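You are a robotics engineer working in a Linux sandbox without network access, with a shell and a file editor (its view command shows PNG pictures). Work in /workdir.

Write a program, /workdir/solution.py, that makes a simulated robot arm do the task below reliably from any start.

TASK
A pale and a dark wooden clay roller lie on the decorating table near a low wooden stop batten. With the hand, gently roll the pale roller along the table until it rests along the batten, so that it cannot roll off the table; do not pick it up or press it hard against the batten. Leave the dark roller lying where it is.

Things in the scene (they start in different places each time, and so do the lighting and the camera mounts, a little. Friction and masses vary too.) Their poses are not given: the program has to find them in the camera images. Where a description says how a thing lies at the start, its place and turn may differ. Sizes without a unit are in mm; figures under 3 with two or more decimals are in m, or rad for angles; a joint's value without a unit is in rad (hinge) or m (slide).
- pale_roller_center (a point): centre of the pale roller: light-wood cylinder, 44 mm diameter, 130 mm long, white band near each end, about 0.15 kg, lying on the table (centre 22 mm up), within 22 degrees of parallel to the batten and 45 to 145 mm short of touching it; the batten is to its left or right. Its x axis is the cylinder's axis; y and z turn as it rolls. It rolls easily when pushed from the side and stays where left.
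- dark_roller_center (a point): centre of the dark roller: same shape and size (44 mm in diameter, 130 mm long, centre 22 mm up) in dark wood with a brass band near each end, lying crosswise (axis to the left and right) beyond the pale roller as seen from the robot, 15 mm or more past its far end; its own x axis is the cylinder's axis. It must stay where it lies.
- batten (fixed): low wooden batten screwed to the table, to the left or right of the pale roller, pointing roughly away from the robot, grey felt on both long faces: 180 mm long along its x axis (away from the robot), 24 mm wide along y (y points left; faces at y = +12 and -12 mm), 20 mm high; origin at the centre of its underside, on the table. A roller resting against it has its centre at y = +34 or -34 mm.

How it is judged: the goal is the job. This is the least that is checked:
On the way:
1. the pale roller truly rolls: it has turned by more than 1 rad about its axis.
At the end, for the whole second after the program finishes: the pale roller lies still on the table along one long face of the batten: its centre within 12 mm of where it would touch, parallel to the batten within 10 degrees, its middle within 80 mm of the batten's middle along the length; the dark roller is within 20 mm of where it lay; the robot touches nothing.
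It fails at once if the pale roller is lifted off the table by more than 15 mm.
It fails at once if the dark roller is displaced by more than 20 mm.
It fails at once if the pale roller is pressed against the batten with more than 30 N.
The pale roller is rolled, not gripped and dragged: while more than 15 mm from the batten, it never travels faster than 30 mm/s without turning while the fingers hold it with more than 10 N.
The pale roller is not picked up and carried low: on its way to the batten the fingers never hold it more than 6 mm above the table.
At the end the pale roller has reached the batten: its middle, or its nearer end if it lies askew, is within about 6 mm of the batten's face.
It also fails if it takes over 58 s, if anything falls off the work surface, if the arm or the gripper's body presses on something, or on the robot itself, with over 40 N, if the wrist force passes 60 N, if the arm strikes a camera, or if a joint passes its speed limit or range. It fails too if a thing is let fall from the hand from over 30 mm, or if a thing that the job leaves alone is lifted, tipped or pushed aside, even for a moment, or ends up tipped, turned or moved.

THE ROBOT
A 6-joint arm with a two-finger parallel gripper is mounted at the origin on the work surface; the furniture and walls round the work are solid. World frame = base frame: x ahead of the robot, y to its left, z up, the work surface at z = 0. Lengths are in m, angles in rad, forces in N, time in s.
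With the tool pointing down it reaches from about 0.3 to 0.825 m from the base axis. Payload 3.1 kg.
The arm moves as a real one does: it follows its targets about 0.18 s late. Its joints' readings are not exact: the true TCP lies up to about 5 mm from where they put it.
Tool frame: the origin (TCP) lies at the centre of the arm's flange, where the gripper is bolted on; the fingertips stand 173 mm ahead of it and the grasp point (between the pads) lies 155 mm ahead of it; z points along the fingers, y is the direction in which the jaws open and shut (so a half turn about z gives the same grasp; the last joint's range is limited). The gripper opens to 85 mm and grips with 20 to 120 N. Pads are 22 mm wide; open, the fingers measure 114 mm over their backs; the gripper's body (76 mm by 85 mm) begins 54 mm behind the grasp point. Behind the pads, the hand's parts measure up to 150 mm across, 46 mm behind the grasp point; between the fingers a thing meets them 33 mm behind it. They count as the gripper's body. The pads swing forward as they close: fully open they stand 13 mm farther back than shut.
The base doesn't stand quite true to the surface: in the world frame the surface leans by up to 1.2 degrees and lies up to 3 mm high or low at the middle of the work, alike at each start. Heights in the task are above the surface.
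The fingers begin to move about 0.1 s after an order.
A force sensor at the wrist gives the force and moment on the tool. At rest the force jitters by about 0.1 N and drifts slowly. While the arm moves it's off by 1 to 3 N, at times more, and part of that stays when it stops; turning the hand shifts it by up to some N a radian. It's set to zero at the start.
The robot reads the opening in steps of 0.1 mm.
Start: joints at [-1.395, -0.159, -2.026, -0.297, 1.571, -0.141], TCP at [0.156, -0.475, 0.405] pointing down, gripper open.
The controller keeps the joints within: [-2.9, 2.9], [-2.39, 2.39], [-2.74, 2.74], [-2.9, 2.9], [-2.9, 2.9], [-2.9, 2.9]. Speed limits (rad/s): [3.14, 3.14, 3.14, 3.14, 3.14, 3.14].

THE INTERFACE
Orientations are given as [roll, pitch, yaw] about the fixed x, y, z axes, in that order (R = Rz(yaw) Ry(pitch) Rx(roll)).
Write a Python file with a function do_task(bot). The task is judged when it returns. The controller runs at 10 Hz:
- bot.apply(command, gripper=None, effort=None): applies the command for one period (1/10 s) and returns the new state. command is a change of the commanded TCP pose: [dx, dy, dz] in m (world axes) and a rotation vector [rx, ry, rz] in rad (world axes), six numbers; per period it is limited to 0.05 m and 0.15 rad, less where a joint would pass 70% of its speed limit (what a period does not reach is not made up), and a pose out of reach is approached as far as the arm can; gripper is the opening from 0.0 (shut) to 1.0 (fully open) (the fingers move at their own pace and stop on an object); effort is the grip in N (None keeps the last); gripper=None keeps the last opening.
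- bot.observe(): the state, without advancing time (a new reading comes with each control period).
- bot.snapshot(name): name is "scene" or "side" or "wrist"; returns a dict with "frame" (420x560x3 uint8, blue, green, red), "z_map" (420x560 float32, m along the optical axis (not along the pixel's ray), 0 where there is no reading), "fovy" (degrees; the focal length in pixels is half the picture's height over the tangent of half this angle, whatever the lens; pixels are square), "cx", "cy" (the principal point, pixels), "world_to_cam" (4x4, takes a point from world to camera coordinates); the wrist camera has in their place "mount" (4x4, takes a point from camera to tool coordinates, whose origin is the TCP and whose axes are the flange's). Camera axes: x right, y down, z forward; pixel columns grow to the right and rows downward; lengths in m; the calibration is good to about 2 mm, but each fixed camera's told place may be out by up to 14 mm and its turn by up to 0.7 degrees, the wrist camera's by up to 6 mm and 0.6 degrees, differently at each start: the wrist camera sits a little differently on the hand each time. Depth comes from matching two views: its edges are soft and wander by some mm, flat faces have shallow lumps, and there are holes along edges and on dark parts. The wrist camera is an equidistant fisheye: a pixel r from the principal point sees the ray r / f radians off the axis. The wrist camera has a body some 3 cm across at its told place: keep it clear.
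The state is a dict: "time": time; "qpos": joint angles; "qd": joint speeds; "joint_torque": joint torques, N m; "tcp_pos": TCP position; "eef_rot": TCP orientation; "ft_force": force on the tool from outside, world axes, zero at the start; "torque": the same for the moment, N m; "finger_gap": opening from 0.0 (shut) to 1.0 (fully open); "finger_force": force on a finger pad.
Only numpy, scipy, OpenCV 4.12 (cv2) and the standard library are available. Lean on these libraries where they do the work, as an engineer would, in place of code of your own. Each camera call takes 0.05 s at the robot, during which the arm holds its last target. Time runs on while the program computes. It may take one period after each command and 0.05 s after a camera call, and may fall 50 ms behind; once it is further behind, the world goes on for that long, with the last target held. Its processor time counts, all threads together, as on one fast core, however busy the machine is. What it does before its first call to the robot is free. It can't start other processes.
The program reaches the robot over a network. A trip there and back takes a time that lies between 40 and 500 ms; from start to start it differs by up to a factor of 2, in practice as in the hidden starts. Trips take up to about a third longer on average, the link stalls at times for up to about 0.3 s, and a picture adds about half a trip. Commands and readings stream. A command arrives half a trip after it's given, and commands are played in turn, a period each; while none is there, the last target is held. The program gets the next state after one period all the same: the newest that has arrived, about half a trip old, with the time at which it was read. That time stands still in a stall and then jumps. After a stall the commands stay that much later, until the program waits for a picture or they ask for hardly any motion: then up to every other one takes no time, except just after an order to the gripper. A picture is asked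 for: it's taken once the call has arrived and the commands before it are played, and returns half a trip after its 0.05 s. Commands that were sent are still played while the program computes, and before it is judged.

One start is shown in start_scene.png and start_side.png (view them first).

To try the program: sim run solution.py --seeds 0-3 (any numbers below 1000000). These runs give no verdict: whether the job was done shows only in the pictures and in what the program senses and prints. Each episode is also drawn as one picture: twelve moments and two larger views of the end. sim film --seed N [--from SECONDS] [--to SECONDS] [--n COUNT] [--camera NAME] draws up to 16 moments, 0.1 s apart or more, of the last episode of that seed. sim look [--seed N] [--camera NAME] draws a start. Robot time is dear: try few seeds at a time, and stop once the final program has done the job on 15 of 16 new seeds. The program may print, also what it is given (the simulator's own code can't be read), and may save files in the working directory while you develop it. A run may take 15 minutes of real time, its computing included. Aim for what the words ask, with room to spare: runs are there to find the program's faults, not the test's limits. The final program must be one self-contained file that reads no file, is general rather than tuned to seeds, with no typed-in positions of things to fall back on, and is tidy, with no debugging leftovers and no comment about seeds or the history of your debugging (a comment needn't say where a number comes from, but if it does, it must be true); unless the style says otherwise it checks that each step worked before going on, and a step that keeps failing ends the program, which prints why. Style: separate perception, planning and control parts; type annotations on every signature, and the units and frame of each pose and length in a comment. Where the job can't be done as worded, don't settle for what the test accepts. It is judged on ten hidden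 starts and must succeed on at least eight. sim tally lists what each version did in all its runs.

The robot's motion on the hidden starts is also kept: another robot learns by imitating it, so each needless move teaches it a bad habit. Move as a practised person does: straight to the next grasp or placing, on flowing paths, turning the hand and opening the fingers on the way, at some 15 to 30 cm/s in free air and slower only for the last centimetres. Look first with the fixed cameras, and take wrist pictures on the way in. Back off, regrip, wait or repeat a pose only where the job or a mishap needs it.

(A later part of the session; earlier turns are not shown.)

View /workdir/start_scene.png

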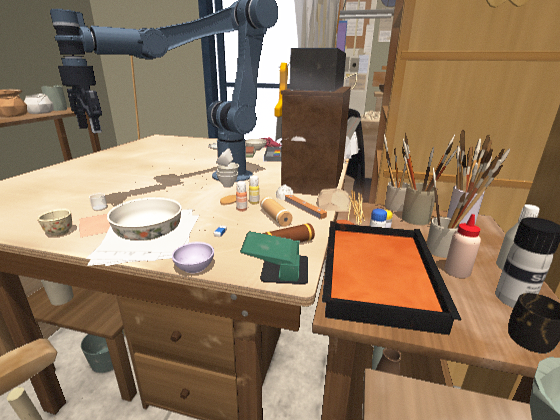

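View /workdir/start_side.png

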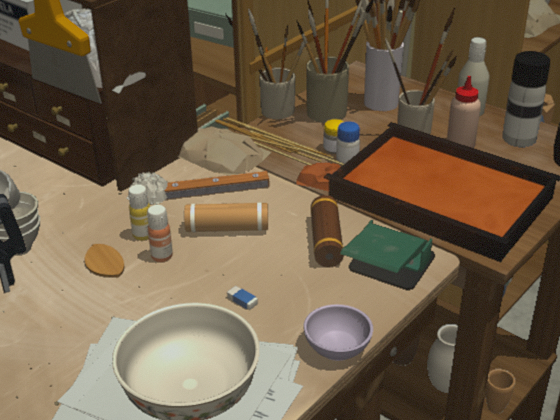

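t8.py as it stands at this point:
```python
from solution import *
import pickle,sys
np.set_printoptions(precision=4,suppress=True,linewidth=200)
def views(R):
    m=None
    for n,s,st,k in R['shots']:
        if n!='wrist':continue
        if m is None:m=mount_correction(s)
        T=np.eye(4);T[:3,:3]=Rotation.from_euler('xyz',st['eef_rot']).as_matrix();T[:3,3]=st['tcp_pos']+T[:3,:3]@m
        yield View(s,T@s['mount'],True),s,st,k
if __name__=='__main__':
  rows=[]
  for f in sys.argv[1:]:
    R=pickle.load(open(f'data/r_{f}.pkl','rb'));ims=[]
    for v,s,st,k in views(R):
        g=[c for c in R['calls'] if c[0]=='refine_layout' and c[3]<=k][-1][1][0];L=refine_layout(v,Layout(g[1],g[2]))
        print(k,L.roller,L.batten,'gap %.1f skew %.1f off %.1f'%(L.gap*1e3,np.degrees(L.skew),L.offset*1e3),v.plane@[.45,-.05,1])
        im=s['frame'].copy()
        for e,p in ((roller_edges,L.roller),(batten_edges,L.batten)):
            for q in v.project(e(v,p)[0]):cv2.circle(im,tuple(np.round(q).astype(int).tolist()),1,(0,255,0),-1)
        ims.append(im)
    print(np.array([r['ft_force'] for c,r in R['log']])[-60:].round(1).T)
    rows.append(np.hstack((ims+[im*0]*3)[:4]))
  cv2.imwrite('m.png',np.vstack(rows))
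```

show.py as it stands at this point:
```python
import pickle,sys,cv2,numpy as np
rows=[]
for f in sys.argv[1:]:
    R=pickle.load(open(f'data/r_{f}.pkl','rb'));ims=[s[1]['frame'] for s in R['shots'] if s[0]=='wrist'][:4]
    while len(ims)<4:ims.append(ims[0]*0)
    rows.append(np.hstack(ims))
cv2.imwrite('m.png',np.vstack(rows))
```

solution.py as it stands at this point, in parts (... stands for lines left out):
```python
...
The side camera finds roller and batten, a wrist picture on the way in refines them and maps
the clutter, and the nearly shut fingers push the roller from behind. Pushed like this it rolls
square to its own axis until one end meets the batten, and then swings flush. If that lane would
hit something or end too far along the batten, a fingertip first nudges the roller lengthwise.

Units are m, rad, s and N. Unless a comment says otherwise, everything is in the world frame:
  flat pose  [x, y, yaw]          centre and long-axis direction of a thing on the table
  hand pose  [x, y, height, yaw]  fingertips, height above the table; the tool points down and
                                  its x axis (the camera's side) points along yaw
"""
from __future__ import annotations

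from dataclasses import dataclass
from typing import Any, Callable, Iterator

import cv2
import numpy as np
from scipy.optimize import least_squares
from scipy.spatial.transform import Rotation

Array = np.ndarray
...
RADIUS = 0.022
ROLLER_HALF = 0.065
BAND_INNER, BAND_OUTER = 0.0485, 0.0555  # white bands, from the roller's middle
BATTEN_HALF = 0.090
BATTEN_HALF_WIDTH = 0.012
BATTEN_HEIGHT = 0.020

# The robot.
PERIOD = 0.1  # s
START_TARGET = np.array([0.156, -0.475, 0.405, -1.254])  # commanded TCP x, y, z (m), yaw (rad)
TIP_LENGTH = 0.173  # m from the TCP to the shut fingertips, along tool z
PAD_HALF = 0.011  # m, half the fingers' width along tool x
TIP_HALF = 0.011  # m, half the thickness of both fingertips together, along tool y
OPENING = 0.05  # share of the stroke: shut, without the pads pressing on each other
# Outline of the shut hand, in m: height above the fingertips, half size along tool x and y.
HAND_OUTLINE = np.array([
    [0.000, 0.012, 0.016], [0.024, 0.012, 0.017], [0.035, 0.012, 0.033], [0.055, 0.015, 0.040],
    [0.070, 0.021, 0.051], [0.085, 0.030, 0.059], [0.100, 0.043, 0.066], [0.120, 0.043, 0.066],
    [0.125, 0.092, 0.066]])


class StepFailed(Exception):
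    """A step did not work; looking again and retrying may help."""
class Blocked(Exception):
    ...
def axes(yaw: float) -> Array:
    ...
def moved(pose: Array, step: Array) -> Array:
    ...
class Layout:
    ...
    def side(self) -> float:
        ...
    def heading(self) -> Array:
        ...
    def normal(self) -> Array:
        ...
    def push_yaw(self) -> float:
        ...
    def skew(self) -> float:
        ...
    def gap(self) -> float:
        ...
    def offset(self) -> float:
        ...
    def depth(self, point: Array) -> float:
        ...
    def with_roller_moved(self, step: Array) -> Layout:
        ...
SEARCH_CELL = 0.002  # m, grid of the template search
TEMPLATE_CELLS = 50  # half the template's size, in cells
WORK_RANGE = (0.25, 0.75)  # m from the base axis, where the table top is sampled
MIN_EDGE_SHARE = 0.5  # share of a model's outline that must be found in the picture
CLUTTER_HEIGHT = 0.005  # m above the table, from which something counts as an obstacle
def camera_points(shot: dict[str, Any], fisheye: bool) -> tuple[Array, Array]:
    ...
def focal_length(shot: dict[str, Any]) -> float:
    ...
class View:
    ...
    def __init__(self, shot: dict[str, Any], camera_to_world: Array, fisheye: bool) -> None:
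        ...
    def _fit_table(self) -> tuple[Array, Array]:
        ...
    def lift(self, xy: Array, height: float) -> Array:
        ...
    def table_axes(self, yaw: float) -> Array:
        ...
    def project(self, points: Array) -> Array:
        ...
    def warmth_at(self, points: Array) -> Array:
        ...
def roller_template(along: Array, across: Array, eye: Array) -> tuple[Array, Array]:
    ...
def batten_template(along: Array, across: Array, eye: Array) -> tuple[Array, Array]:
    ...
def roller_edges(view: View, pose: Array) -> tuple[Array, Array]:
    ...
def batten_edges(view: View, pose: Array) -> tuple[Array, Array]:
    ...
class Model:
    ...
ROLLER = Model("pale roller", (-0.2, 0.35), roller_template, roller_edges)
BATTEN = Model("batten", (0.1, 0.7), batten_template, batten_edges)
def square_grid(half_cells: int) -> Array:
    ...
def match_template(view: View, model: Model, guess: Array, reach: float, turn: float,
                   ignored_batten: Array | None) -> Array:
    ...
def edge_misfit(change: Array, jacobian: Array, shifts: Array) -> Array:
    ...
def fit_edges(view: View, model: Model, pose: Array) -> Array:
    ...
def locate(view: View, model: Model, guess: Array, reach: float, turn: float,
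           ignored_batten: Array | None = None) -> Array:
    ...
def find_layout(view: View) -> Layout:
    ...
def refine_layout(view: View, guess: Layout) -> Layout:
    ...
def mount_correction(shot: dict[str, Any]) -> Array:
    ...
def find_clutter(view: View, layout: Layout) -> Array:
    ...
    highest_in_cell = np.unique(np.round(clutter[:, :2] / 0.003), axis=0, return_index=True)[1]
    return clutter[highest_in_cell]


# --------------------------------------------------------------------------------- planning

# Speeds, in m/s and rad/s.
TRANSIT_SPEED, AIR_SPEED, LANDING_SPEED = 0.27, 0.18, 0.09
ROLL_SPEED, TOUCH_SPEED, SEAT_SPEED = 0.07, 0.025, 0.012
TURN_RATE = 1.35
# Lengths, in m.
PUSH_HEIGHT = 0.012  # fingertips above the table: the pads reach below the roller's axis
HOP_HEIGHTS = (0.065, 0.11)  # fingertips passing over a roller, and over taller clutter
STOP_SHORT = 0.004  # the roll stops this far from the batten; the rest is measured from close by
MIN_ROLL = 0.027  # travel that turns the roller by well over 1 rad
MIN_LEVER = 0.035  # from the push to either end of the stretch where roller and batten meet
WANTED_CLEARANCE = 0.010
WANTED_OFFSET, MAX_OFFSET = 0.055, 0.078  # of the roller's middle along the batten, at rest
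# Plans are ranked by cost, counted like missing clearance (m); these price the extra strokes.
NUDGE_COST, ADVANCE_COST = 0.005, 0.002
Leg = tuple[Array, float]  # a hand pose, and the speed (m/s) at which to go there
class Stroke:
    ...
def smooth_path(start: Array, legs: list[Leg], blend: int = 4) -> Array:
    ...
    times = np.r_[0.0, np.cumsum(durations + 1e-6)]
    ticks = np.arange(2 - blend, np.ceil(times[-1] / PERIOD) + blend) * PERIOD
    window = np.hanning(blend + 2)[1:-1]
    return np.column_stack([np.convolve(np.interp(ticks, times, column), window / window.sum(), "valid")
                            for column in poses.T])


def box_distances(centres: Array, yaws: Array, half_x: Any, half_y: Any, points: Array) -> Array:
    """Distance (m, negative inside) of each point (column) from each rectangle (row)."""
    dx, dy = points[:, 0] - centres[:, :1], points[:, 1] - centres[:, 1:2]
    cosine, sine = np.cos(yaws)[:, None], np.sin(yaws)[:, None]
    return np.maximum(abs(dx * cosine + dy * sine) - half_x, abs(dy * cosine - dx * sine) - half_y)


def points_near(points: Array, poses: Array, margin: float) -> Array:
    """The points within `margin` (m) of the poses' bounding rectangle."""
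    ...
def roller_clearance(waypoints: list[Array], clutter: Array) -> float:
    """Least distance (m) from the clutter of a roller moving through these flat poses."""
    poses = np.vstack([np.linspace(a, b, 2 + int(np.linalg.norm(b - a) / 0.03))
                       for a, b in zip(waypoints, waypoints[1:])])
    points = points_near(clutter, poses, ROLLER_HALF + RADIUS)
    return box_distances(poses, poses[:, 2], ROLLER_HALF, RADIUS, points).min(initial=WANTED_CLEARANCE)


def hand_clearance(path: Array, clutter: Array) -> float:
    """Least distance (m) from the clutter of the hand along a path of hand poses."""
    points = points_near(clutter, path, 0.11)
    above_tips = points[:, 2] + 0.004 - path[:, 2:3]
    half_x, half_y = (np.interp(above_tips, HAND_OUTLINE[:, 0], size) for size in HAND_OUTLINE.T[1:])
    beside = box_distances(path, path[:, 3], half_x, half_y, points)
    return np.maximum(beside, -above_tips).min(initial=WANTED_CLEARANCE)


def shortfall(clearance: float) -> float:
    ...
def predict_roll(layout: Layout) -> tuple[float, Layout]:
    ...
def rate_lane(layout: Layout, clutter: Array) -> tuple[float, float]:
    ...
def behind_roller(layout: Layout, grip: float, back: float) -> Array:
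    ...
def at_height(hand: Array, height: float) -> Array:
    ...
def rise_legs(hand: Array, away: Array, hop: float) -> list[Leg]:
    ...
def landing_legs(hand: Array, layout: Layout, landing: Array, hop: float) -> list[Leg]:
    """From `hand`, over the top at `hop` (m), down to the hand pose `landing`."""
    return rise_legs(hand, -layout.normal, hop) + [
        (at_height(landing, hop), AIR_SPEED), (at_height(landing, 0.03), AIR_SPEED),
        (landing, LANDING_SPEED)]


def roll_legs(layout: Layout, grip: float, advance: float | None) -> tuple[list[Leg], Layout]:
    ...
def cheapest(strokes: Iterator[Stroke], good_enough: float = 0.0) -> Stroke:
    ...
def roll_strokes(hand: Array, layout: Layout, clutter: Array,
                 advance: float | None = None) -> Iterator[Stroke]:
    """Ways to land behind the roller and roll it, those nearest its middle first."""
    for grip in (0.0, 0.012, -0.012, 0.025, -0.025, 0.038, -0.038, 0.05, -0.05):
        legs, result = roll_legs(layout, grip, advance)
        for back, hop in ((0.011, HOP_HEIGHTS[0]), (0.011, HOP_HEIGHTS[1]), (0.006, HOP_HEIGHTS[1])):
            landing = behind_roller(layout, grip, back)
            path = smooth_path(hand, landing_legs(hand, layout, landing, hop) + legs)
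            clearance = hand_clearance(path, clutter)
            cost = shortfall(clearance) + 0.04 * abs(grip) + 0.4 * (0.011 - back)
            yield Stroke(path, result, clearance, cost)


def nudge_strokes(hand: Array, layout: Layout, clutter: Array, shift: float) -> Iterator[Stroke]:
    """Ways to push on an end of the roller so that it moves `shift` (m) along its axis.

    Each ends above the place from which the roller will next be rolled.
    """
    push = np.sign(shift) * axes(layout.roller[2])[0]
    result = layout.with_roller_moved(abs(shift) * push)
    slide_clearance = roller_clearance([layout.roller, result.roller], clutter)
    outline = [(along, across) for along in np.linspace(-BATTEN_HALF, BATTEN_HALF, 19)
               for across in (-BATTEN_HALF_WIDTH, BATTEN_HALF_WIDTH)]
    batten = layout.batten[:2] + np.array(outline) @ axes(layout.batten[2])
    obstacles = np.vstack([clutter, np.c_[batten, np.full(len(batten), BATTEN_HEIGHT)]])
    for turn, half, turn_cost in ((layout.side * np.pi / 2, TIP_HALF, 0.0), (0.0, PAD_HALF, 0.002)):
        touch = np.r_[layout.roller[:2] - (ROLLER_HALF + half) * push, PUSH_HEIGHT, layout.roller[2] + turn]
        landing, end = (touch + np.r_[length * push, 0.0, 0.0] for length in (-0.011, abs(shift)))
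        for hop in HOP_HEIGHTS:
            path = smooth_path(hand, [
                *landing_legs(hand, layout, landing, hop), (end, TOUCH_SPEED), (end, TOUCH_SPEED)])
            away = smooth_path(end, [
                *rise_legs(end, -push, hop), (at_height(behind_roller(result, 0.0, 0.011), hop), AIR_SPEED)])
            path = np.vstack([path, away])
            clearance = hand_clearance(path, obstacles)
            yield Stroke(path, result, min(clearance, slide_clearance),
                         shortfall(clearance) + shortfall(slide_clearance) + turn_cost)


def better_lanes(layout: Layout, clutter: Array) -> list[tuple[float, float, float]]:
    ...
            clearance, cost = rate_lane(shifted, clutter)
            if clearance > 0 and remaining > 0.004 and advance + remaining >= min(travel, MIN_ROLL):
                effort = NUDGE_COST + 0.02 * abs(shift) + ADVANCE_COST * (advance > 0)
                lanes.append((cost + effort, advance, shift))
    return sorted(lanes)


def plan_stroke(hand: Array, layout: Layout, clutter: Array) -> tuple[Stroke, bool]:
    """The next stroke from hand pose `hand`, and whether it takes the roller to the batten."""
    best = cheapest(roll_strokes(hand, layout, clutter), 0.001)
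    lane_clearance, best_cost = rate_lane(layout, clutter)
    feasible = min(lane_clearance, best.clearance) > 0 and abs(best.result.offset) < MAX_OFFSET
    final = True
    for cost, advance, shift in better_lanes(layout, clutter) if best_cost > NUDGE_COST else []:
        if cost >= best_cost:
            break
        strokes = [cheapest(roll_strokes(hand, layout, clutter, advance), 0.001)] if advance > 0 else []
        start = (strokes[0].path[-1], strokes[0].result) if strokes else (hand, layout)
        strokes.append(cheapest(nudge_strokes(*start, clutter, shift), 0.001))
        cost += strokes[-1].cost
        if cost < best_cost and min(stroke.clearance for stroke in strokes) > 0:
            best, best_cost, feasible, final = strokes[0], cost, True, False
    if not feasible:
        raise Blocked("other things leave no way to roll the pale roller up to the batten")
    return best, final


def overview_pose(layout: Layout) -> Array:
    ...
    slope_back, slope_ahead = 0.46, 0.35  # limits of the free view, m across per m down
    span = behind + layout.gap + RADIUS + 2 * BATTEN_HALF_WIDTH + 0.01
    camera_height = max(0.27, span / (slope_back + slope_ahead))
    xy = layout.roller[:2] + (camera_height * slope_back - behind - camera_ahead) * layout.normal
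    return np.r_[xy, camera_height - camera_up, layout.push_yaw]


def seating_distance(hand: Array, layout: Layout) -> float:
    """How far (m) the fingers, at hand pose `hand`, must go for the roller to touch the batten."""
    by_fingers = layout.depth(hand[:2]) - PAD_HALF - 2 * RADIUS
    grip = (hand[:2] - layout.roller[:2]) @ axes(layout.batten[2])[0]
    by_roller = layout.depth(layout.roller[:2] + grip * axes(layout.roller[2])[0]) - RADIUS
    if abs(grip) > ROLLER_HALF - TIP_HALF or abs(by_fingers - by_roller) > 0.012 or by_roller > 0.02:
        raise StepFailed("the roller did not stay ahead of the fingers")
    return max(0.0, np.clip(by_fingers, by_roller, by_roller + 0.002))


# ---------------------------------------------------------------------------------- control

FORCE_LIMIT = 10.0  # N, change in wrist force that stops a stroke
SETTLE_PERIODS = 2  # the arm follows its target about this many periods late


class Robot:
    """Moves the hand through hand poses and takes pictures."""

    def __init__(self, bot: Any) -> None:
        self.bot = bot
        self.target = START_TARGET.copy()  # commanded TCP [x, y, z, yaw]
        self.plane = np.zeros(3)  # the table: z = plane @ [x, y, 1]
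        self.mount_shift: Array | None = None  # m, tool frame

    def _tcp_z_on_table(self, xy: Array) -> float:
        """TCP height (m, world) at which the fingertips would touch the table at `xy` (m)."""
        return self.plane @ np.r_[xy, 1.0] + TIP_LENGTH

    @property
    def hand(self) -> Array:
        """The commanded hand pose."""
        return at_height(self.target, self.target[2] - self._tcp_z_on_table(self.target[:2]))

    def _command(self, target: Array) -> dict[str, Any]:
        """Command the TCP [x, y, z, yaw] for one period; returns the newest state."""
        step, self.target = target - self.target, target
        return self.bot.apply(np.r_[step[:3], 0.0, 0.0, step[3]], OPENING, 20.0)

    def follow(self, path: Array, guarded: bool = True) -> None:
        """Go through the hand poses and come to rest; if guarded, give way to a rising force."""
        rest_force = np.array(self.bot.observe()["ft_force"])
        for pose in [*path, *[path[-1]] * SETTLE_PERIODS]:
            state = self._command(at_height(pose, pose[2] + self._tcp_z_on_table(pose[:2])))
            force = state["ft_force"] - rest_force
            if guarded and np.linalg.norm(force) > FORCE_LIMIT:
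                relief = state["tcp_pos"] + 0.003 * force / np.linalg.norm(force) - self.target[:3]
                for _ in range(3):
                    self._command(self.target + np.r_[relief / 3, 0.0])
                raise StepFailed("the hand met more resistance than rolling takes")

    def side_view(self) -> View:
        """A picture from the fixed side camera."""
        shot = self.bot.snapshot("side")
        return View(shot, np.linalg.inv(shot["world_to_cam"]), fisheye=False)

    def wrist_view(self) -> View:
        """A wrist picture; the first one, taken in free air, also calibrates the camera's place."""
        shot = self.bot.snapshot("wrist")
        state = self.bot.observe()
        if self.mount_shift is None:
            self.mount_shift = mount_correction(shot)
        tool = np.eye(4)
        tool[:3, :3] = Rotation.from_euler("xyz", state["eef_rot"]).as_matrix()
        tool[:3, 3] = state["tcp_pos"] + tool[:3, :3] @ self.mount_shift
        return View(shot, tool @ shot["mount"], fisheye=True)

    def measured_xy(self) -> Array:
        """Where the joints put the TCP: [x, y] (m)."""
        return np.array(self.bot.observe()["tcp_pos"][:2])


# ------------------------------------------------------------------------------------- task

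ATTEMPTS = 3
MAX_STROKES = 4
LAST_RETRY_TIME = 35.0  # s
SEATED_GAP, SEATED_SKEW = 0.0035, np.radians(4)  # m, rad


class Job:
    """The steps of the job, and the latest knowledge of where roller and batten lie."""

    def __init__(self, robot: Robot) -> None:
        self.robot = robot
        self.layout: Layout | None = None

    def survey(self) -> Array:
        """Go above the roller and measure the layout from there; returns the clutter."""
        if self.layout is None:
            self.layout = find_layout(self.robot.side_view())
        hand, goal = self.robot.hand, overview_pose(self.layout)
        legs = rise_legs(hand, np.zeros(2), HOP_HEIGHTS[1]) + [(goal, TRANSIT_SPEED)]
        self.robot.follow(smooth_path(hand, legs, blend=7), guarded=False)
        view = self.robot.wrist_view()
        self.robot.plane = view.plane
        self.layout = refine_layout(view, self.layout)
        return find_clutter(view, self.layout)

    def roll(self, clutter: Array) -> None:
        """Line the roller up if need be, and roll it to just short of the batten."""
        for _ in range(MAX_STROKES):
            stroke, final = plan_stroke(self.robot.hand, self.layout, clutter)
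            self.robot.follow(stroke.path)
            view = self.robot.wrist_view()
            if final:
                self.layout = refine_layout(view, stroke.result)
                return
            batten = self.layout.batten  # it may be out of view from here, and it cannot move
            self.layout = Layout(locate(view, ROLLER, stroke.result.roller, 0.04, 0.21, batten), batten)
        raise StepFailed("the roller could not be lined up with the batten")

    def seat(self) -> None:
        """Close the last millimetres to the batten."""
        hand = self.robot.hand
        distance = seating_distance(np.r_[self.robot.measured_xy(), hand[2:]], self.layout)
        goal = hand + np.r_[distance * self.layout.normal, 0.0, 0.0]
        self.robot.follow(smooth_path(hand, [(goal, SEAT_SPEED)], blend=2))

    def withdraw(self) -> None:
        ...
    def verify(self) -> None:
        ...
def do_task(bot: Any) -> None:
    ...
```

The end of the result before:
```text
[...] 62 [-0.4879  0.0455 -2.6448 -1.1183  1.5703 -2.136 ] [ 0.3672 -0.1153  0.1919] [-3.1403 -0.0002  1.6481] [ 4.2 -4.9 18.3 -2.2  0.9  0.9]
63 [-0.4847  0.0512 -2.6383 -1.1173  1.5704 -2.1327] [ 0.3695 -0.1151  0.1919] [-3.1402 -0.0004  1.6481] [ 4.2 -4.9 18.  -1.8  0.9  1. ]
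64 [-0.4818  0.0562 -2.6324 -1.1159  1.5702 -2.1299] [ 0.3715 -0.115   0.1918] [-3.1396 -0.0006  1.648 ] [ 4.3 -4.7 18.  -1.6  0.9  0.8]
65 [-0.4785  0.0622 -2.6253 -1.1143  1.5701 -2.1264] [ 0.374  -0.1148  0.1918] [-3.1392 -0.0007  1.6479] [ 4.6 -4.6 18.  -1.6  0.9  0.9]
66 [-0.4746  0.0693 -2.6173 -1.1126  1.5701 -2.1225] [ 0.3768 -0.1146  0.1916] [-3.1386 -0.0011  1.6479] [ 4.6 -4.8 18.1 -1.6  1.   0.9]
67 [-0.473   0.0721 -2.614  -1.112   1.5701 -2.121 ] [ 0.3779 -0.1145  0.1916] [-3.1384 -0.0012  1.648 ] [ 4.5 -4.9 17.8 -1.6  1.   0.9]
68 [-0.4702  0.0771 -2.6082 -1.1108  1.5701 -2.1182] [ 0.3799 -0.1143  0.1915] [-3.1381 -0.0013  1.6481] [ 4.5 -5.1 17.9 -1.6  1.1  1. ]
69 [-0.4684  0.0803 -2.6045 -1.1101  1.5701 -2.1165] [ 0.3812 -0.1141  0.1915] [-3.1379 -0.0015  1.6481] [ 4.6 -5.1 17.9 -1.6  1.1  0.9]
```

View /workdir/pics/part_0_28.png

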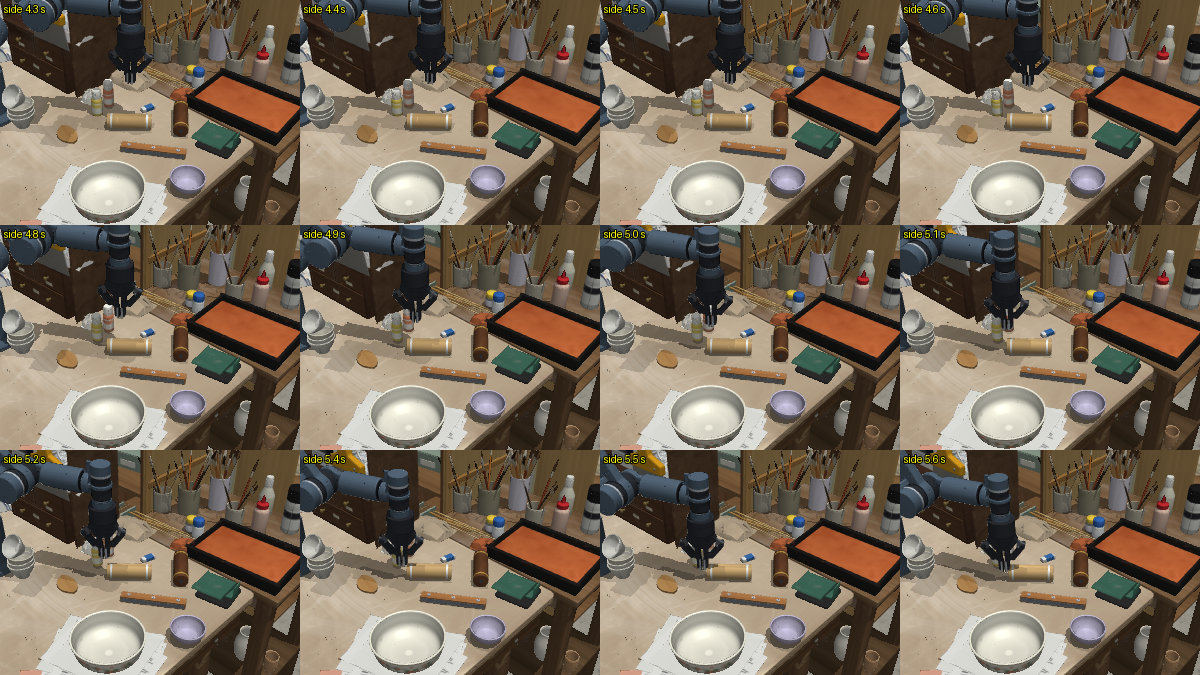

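```bash
cd /workdir; cat > t9.py <<'E'
import pickle,numpy as np,glob
from t8 import *
Q=[];P=[]
for f in glob.glob('data/r_*.pkl'):
    for c,s in pickle.load(open(f,'rb'))['log']:Q.append(s['qpos']);P.append(s['tcp_pos'])
Q=np.array(Q);P=np.array(P)
r=P[:,0]*np.cos(Q[:,0])+P[:,1]*np.sin(Q[:,0]);z=P[:,2]
w=r+1j*z
A=np.c_[np.ones(len(r)),np.exp(-1j*Q[:,1]),np.exp(-1j*(Q[:,1]-Q[:,2])),np.exp(-1j*(Q[:,1]-Q[:,2]+Q[:,3]))]
c=np.linalg.lstsq(A,w,rcond=None)[0];print(c,abs(c),abs(A@c-w).max(),(Q[:,1]-Q[:,2]+Q[:,3])[[0,20,50]])
# grain
R=pickle.load(open('data/r_18790.pkl','rb'));U=[];g=[c for c in R['calls'] if c[0]=='refine_layout'][0][2];L=Layout(g[1],g[2]);L0=L
for v,s,st,k in views(R):
    L=refine_layout(v,L);a,n=v.table_axes(L.roller[2]);n=n*L.side;up=np.cross(a,n)*L.side
    th=np.arange(-1.2,1.6,.01);u=np.arange(-.045,.045,.0005)
    X=v.lift(L.roller[:2],.022)+u[None,:,None]*a+.022*(np.sin(th)[:,None,None]*n+np.cos(th)[:,None,None]*up)
    im=cv2.remap(np.log(s['frame'].astype('f').mean(2)+4),v.project(X),None,1)
    hp=cv2.GaussianBlur(im,(0,0),2)-cv2.GaussianBlur(im,(0,0),10);U.append(np.clip(hp,-.03,.03))
    print(k,'travel %.1f -> %.2f rad if pure'%(((L.roller-L0.roller)[:2]@L0.heading)*1e3,(L.roller-L0.roller)[:2]@L0.heading/.022))
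for i in range(1,len(U)-1):
    a,b=[x[40:240]-x[40:240].mean(1,keepdims=True) for x in U[i:i+2]]
    sc=[np.corrcoef(a[:200-d].ravel(),b[d:].ravel())[0,1] for d in range(150)];print(i,np.argmax(sc)/100,max(sc))
cv2.imwrite('m.png',cv2.resize((np.hstack(U)*4000+128).astype(np.uint8),None,fx=1.6,fy=2))
E
python3 t9.py
```

View /workdir/m.png

```text
[-0.    +0.2342j  0.    +0.338j  -0.    +0.3564j  0.0591+0.2077j] [0.2342 0.338  0.3564 0.2159] 5.499448794035476e-07 [1.5902 1.567  1.5685]
31 travel 0.0 -> 0.00 rad if pure
43 travel 1.6 -> 0.07 rad if pure
52 travel 20.0 -> 0.91 rad if pure
57 travel 27.0 -> 1.23 rad if pure
63 travel 31.9 -> 1.45 rad if pure
81 travel 36.1 -> 1.64 rad if pure
1 0.44 0.7670030735129083
2 0.0 0.7303370665281983
3 0.0 0.630029707586619
4 0.0 0.39846529327611024
```

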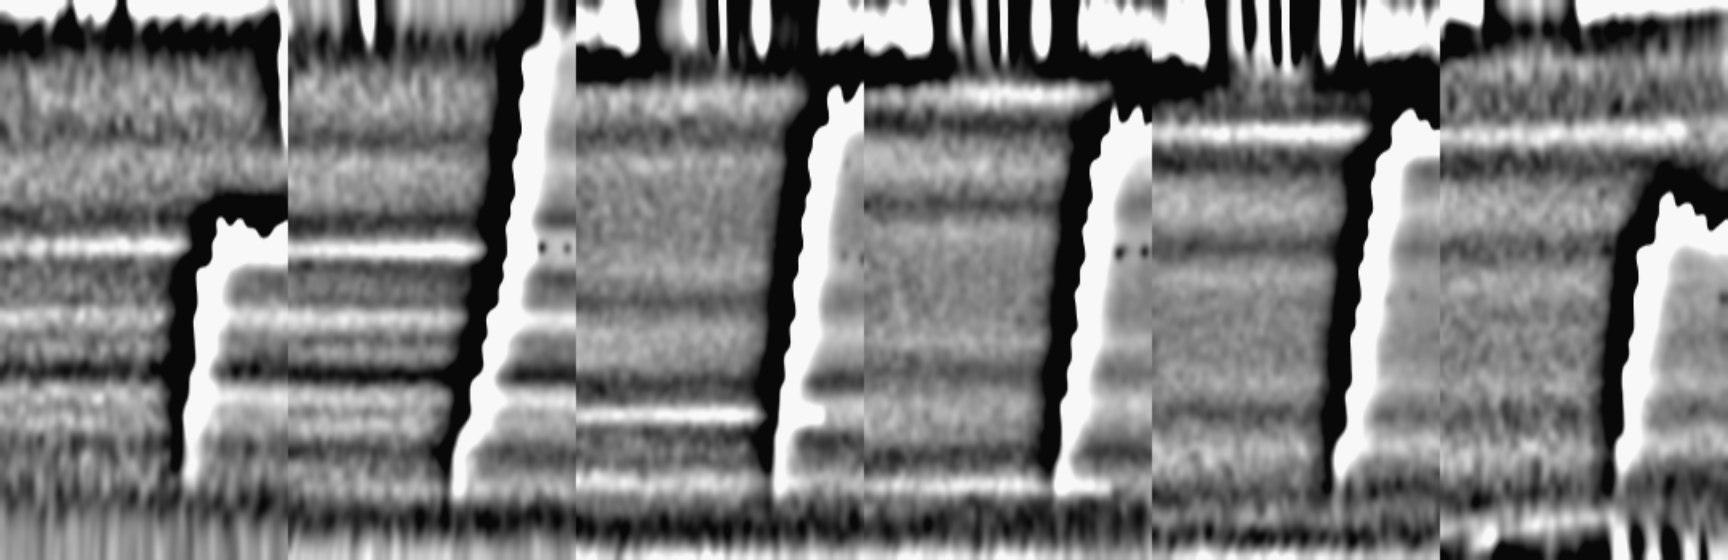

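```bash
cd /workdir; python3 - <<'E'
s=open('solution.py').read()
def rep(a,b):
    global s
    assert s.count(a)==1,a
    s=s.replace(a,b)
rep('''height above the table; the tool points down and
                                  its x axis (the camera's side) points along yaw''','''height above the table; the tool points down
                                  (see `lean`) and its x axis, the camera's side, along yaw''')
rep("START_TARGET = np.array([0.156, -0.475, 0.405, -1.254])  # commanded TCP x, y, z (m), yaw (rad)","START_TCP = np.array([0.156, -0.475, 0.405, -1.254])  # as commanded: x, y, z (m), yaw (rad)")
rep("TIP_HALF = 0.011  # m, half the thickness of both fingertips together, along tool y\n","TIP_HALF = 0.011  # m, half the thickness of the two pads together, along tool y\nBACK_HALF = 0.0165  # m, the same over the fingers' backs\n")
rep("[0.000, 0.012, 0.016]","[0.000, 0.012, 0.017]")
rep('''HOP_HEIGHTS = (0.065, 0.11)''','''NUDGE_HEIGHT = 0.022  # the same for a nudge: the knuckles stay above the roller
MIN_REACH = 0.30  # fingertips from the base axis
HOP_HEIGHTS = (0.075, 0.11)''')
rep('''def box_distances(centres: Array, yaws: Array, half_x: Any, half_y: Any, points: Array) -> Array:
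    """Distance (m, negative inside) of each point (column) from each rectangle (row)."""
    dx, dy = points[:, 0] - centres[:, :1], points[:, 1] - centres[:, 1:2]
''','''def lean(hand: Array) -> Array:
    """Tilt of the hand at these hand poses, as [x, y] (rad) towards which its wrist leans.

    Low down and near the base an upright hand would fold the elbow to its limit.
    """
    reach = np.linalg.norm(hand[..., :2], axis=-1, keepdims=True)
    upright_reach = 0.368 - 4.0 * hand[..., 2:3] ** 2  # m
    too_close = 0.008 * np.logaddexp(0.0, (upright_reach - reach) / 0.008)  # m, setting in softly
    return too_close / 0.26 * hand[..., :2] / reach  # a radian of tilt gains 0.26 m


def box_distances(offsets: Array, yaws: Array, half_x: Array | float, half_y: Array | float) -> Array:
    """Distances (m, negative inside) from rectangles (rows) of points at `offsets` (m) from them."""
    dx, dy = offsets[..., 0], offsets[..., 1]
''')
rep('''    points = points_near(clutter, poses, ROLLER_HALF + RADIUS)
    return box_distances(poses, poses[:, 2], ROLLER_HALF, RADIUS, points).min(initial=WANTED_CLEARANCE)''','''    offsets = points_near(clutter, poses, ROLLER_HALF + RADIUS)[:, :2] - poses[:, None, :2]
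    return box_distances(offsets, poses[:, 2], ROLLER_HALF, RADIUS).min(initial=WANTED_CLEARANCE)''')
rep('''    beside = box_distances(path, path[:, 3], half_x, half_y, points)
''','''    offsets = points[:, :2] - path[:, None, :2] - above_tips[..., None] * lean(path)[:, None]
    beside = box_distances(offsets, path[:, 3], half_x, half_y)
''')
rep('''        (at_height(landing, hop), AIR_SPEED), (at_height(landing, 0.03), AIR_SPEED),
        (landing, LANDING_SPEED)]''','''        (at_height(landing, hop), AIR_SPEED), (at_height(landing, HOP_HEIGHTS[0]), AIR_SPEED),
        (landing, LANDING_SPEED)]''')
rep("0.27, 0.18, 0.09","0.27, 0.18, 0.10")
rep('''def nudge_strokes(''','''def beside_end(roller: Array, push: Array, half: float, yaw: float) -> Array:
    """Hand pose touching the end from which the flat pose `roller` is moved along `push`.

    `push` is a unit vector, and `half` (m) the fingers' half size in that direction.
    """
    hand = np.r_[roller[:2] - (ROLLER_HALF + half) * push, NUDGE_HEIGHT, yaw]
    overhang = max(0.0, lean(hand) @ push) * (2 * RADIUS - NUDGE_HEIGHT)
    return hand - np.r_[overhang * push, 0.0, 0.0]


def nudge_strokes(''')
rep('''np.pi / 2, TIP_HALF, 0.0)''','''np.pi / 2, BACK_HALF, 0.0)''')
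rep('''        touch = np.r_[layout.roller[:2] - (ROLLER_HALF + half) * push, PUSH_HEIGHT, layout.roller[2] + turn]
        landing, end = (touch + np.r_[length * push, 0.0, 0.0] for length in (-0.011, abs(shift)))
''','''        yaw = layout.roller[2] + turn
        landing = beside_end(layout.roller, push, half + STAND_OFF, yaw)
        end = beside_end(result.roller, push, half, yaw)
        reach_to_spare = np.linalg.norm(landing[:2]) - MIN_REACH
''')
rep('''            yield Stroke(path, result, min(clearance, slide_clearance),''','''            yield Stroke(path, result, min(clearance, slide_clearance, reach_to_spare),''')
rep('''            away = smooth_path(end, [
                *rise_legs(end, -push, hop), (at_height(behind_roller(result, 0.0, 0.011), hop), AIR_SPEED)])
''','''            above_next = at_height(behind_roller(result, 0.0, STAND_OFF), hop)
            away = smooth_path(end, [*rise_legs(end, -push, hop), (above_next, AIR_SPEED)])
''')
rep('''        for back, hop in ((0.011, HOP_HEIGHTS[0]), (0.011, HOP_HEIGHTS[1]), (0.006, HOP_HEIGHTS[1])):''','''        for back, hop in product((STAND_OFF, 0.6 * STAND_OFF), HOP_HEIGHTS):''')
rep("0.4 * (0.011 - back)","0.4 * (STAND_OFF - back)")
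rep("from dataclasses import dataclass\n","from dataclasses import dataclass\nfrom itertools import product\n")
rep("STOP_SHORT = ","STAND_OFF = 0.011  # the fingers come down this far from the roller\nSTOP_SHORT = ")
a=s.index('SETTLE_PERIODS = 2');b=s.index('# ------------------------------------------------------------------------------------- task')
s=s[:a]+'''SETTLE_PERIODS = 2  # the arm follows its target about this many periods late
TRACKING_LIMIT = 0.005  # m, between the commanded and the measured fingertips at rest


def measured_tool(state: dict[str, Any]) -> tuple[Array, Rotation]:
    """TCP position (m) and orientation, as the joints report them."""
    return np.array(state["tcp_pos"]), Rotation.from_euler("xyz", state["eef_rot"])


def measured_tips(state: dict[str, Any]) -> Array:
    """Position of the fingertips (m), as the joints report it."""
    position, orientation = measured_tool(state)
    return position + orientation.apply([0.0, 0.0, TIP_LENGTH])


class Robot:
    """Moves the hand through hand poses and takes pictures."""

    def __init__(self, bot: Any) -> None:
        self.bot = bot
        self.plane = np.zeros(3)  # the table: z = plane @ [x, y, 1]
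        self.mount_shift: Array | None = None  # m, tool frame
        # What has been commanded so far: fingertips [x, y, z, yaw], and the TCP's pose.
        self.tips = START_TCP - [0.0, 0.0, TIP_LENGTH, 0.0]
        self.tool = START_TCP[:3], Rotation.from_euler("xyz", [np.pi, 0.0, START_TCP[3]])

    def _table_z(self, pose: Array) -> float:
        """World z (m) of the table below a hand pose."""
        return self.plane @ np.r_[pose[:2], 1.0]

    @property
    def hand(self) -> Array:
        """The commanded hand pose."""
        return at_height(self.tips, self.tips[2] - self._table_z(self.tips))

    def _command(self, hand: Array) -> dict[str, Any]:
        """Command a hand pose for one period; returns the newest state."""
        self.tips = at_height(hand, hand[2] + self._table_z(hand))
        lean_x, lean_y = lean(hand)
        orientation = (Rotation.from_rotvec([-lean_y, lean_x, 0.0])
                       * Rotation.from_euler("xyz", [np.pi, 0.0, hand[3]]))
        position = self.tips[:3] - orientation.apply([0.0, 0.0, TIP_LENGTH])
        step = np.r_[position - self.tool[0], (orientation * self.tool[1].inv()).as_rotvec()]
        self.tool = position, orientation
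        return self.bot.apply(step, OPENING, GRIP_EFFORT)

    def follow(self, path: Array, guarded: bool = True) -> None:
        """Go through the hand poses and come to rest; if guarded, give way to a rising force."""
        rest_force = np.array(self.bot.observe()["ft_force"])
        for pose in [*path, *[path[-1]] * SETTLE_PERIODS]:
            state = self._command(pose)
            force = state["ft_force"] - rest_force
            if guarded and np.linalg.norm(force) > FORCE_LIMIT:
                relief = measured_tips(state) + 0.003 * force / np.linalg.norm(force) - self.tips[:3]
                for share in (1 / 3, 2 / 3, 1.0):
                    self._command(pose + np.r_[share * relief, 0.0])
                raise StepFailed("the hand met more resistance than rolling takes")

    def side_view(self) -> View:
        """A picture from the fixed side camera."""
        shot = self.bot.snapshot("side")
        return View(shot, np.linalg.inv(shot["world_to_cam"]), fisheye=False)

    def wrist_view(self) -> View:
        """A wrist picture at rest; the first, in free air, also calibrates the camera's place."""
        shot = self.bot.snapshot("wrist")
        state = self.bot.observe()
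        position, orientation = measured_tool(state)
        if np.linalg.norm(measured_tips(state) - self.tips[:3]) > TRACKING_LIMIT:
            self.tips, self.tool = np.r_[measured_tips(state), self.tips[3]], (position, orientation)
            raise StepFailed("the arm did not reach its target")
        if self.mount_shift is None:
            self.mount_shift = mount_correction(shot)
        tool = np.eye(4)
        tool[:3, :3] = orientation.as_matrix()
        tool[:3, 3] = position + orientation.apply(self.mount_shift)
        return View(shot, tool @ shot["mount"], fisheye=True)

    def measured_xy(self) -> Array:
        """Where the joints put the fingertips: [x, y] (m)."""
        return measured_tips(self.bot.observe())[:2]


'''+s[b:]
rep("FORCE_LIMIT = 10.0","GRIP_EFFORT = 20.0  # N, the least the gripper offers\nFORCE_LIMIT = 10.0")
rep('''def seating_distance(hand: Array, layout: Layout) -> float:
    """How far (m) the fingers, at hand pose `hand`, must go for the roller to touch the batten."""
    by_fingers = layout.depth(hand[:2]) - PAD_HALF - 2 * RADIUS
    grip = (hand[:2] - layout''','''def seating_distance(tips: Array, layout: Layout) -> float:
    """How far (m) the fingertips must go from `tips` ([x, y], m) for the roller to lie flush."""
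    by_fingers = layout.depth(tips) - PAD_HALF - 2 * RADIUS
    grip = (tips - layout''')
rep("np.r_[self.robot.measured_xy(), hand[2:]]","self.robot.measured_xy()")
open('solution.py','w').write(s)
w=open('wrap.txt').read()
w=w.replace("            else:print(k,n,","            elif n=='locate':\n                if a[0] is ROLLER:print(k,'   roller',r.round(4),'err vs expected (along, across, deg)',(axes(r[2])@(r-a[1])[:2]*1e3).round(1),np.degrees(r[2]-a[1][2]).round(1))\n            else:print(k,n,").replace("'find_layout'):","'find_layout','locate'):").replace("    return x\n","    return None if isinstance(x,Model) else x\n")
open('wrap.txt','w').write(w)
E
cat > trk.py <<'E'
import pickle,sys
from solution import *
for f in sys.argv[1:]:
    R=pickle.load(open(f'data/r_{f}.pkl','rb'));T=np.array([measured_tips(s) for c,s in R['log']]);print(f,'q3 min %.3f'%min(s['qpos'][2] for c,s in R['log']))
    for n,a,r,k in R['calls']:
        if n=='plan_stroke':
            P=r[0][1];seg=T[k+3:k+len(P)+5]
            from scipy.spatial import cKDTree
            D=np.vstack([np.linspace(p,q,30) for p,q in zip(P,P[1:])])[:,:3]
            dz=np.median(np.sort(seg[:,2])[:5])-P[:,2].min();d=cKDTree(D).query(seg-[0,0,dz])[0]
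            print('  dev mm',[(int(z*1e3),round(float(x)*1e3,1)) for z,x in zip(seg[:,2]-dz,d) if z<.09 and x>.0012])
E
cat solution.py wrap.txt > dev.py; sim run dev.py --seeds 3,28,26 | tee out.txt; F=$(grep -o 'r_[0-9]*' out.txt | cut -c3-); python3 trk.py $F; python3 show.py $F
```

View /workdir/m.png

```text
seed 3: ran (18.16 s, 0.2 s of it while the program computed)
  peaks (forces smoothed over 0.04 s; joint_speed as a share of its limit): {'wrist_N': 3.97, 'joint_speed': 0.3}
  printed:
    The roller rests along the batten: gap 0.4 mm, skew 0.2 degrees, 13 mm from the batten's middle.
    0    roller [ 0.4183 -0.1072  0.0646] err vs expected (along, across, deg) [ -88.4 -101.7] 3.7
    0 find_layout gap 111.5 skew 2.1 off -49.0
    30    roller [ 0.4118 -0.1089  0.0774] err vs expected (along, across, deg) [-6.6 -1.2] 0.7
    30 refine_layout gap 116.2 skew 2.6 off -46.4
    30 plan final False n 51 clear 10.0 cost 0.0 lane -21.5 pred off -6 travel 113
    83    roller [ 0.4502 -0.1064  0.0773] err vs expected (along, across, deg) [-1.5 -0.4] -0.0
    83 plan final True n 34 clear 10.0 cost 0.0 lane 6.3 pred off -14 travel 112
    119    roller [0.4425 0.0046 0.0798] err vs expected (along, across, deg) [ 1.8 -3.7] 2.7
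    119 refine_layout gap 6.2 skew 2.8 off -13.5
    119 seat 6.7 fingers 6.7 roller 6.3 grip -2
    138    roller [0.4439 0.0093 0.0324] err vs expected (along, across, deg) [1.5 4.6] -2.7
    138 refine_layout gap 0.4 skew 0.2 off -12.7
    data/r_70251.pkl
seed 28: ran (16.33 s, 0.17 s of it while the program computed)
  peaks (forces smoothed over 0.04 s; joint_speed as a share of its limit): {'wrist_N': 6.73, 'joint_speed': 0.3}
  printed:
    The roller rests along the batten: gap -0.1 mm, skew -0.3 degrees, 58 mm from the batten's middle.
    0    roller [ 0.4186 -0.0683 -0.0601] err vs expected (along, across, deg) [-77.2 -73.1] -3.4
    0 find_layout gap 70.4 skew 8.6 off -88.3
    28    roller [ 0.4244 -0.0776 -0.0551] err vs expected (along, across, deg) [ 6.3 -8.9] 0.3
    28 refine_layout gap 67.5 skew 8.5 off -87.8
    28 plan final False n 42 clear 10.0 cost 0.0 lane 10.0 pred off -68 travel 66
    72    roller [ 0.4451 -0.076  -0.0495] err vs expected (along, across, deg) [0.6 2.8] 0.3
    72 plan final True n 30 clear 10.0 cost 0.0 lane 10.0 pred off -53 travel 69
    104    roller [ 0.4416 -0.1463 -0.1132] err vs expected (along, across, deg) [-3.2  4. ] 5.2
    104 refine_layout gap 3.2 skew 5.0 off -56.0
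    104 seat 4.1 fingers 4.1 roller 3.5 grip 3
    121    roller [ 0.4391 -0.1489 -0.2047] err vs expected (along, across, deg) [-1.9 -3.1] -5.2
    121 refine_layout gap -0.1 skew -0.3 off -58.1
    data/r_27132.pkl
seed 26: ran (15.88 s, 0.17 s of it while the program computed)
  peaks (forces smoothed over 0.04 s; joint_speed as a share of its limit): {'wrist_N': 5.79, 'joint_speed': 0.25}
  printed:
    The roller rests along the batten: gap 0.4 mm, skew 0.2 degrees, 51 mm from the batten's middle.
    0    roller [ 0.4141 -0.1227 -0.0518] err vs expected (along, across, deg) [ -79.5 -127. ] -3.0
    0 find_layout gap 68.4 skew -7.1 off -66.2
    26    roller [ 0.4227 -0.1237 -0.045 ] err vs expected (along, across, deg) [ 8.7 -0.5] 0.4
    26 refine_layout gap 64.9 skew -6.9 off -66.4
    26 plan final False n 42 clear 10.0 cost 0.0 lane 10.0 pred off -43 travel 58
    70    roller [ 0.4479 -0.1235 -0.0509] err vs expected (along, across, deg) [1.1 1.3] -0.3
    70 plan final True n 29 clear 10.0 cost 0.0 lane 10.0 pred off -52 travel 56
    101    roller [ 0.4416 -0.1837  0.0129] err vs expected (along, across, deg) [-0.7  3.6] -3.6
    101 refine_layout gap 4.2 skew -3.7 off -50.7
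    101 seat 4.5 fingers 4.5 roller 4.2 grip 0
    118    roller [ 0.4425 -0.1858  0.0825] err vs expected (along, across, deg) [ 0.6 -2.2] 4.0
    118 refine_layout gap 0.4 skew 0.2 off -51.0
    data/r_7518.pkl
seed 3 drawn, picture: /workdir/pics/film_31_3.png
seed 26 drawn, picture: /workdir/pics/film_31_26.png
seed 28 drawn, picture: /workdir/pics/film_31_28.png
3 run
70251 q3 min -2.692
  dev mm [(76, 1.9), (64, 2.7), (54, 2.6), (45, 2.2), (35, 2.2), (32, 2.4), (26, 3.5), (24, 3.2), (23, 2.4), (23, 1.8), (23, 1.5), (23, 1.8), (23, 2.8), (22, 2.3), (23, 1.3), (23, 1.3), (23, 1.4), (23, 1.4), (23, 1.5), (26, 1.6), (32, 2.0), (43, 1.8), (54, 2.2), (61, 3.3), (76, 3.7), (77, 4.8), (78, 5.1), (78, 5.3), (77, 3.0), (77, 2.8), (77, 2.8)]
  dev mm [(76, 3.0), (76, 2.5), (73, 2.3), (64, 1.9), (57, 1.6), (49, 1.6), (39, 1.6), (27, 1.3), (14, 1.4), (13, 1.7), (12, 1.2), (11, 1.5), (11, 1.2)]
27132 q3 min -2.697
  dev mm [(70, 1.8), (62, 2.2), (50, 1.9), (41, 1.9), (35, 2.1), (31, 2.7), (25, 3.9), (24, 3.5), (23, 2.5), (23, 1.8), (23, 2.4), (23, 2.0), (22, 1.3), (33, 2.0), (59, 2.3), (68, 3.0), (75, 3.1), (76, 3.1), (76, 2.4), (76, 2.8), (76, 1.3), (76, 1.2), (76, 1.2)]
  dev mm [(69, 2.8), (61, 2.5), (51, 2.2), (42, 2.1), (36, 2.1), (27, 2.0), (18, 1.6), (16, 1.2), (11, 1.7), (12, 1.2), (13, 1.2), (13, 1.4), (13, 1.5), (13, 1.4), (13, 1.4), (13, 1.5), (13, 1.5), (13, 1.5)]
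7518 q3 min -2.693
  dev mm [(87, 1.2), (68, 2.2), (62, 2.3), (48, 1.9), (41, 1.9), (35, 2.0), (27, 3.0), (25, 3.8), (24, 3.1), (23, 1.5), (23, 1.3), (23, 1.3), (29, 1.9), (37, 1.7), (48, 1.2), (58, 2.3), (69, 2.9), (76, 3.4), (77, 4.2), (77, 3.8), (77, 3.5), (77, 2.4), (77, 2.4), (77, 2.4)]
  dev mm [(75, 1.6), (75, 1.3), (68, 2.9), (62, 3.3), (54, 3.3), (43, 3.3), (31, 3.3), (26, 3.2), (17, 2.2), (15, 1.7), (13, 1.7), (11, 1.6), (11, 1.4)]
```

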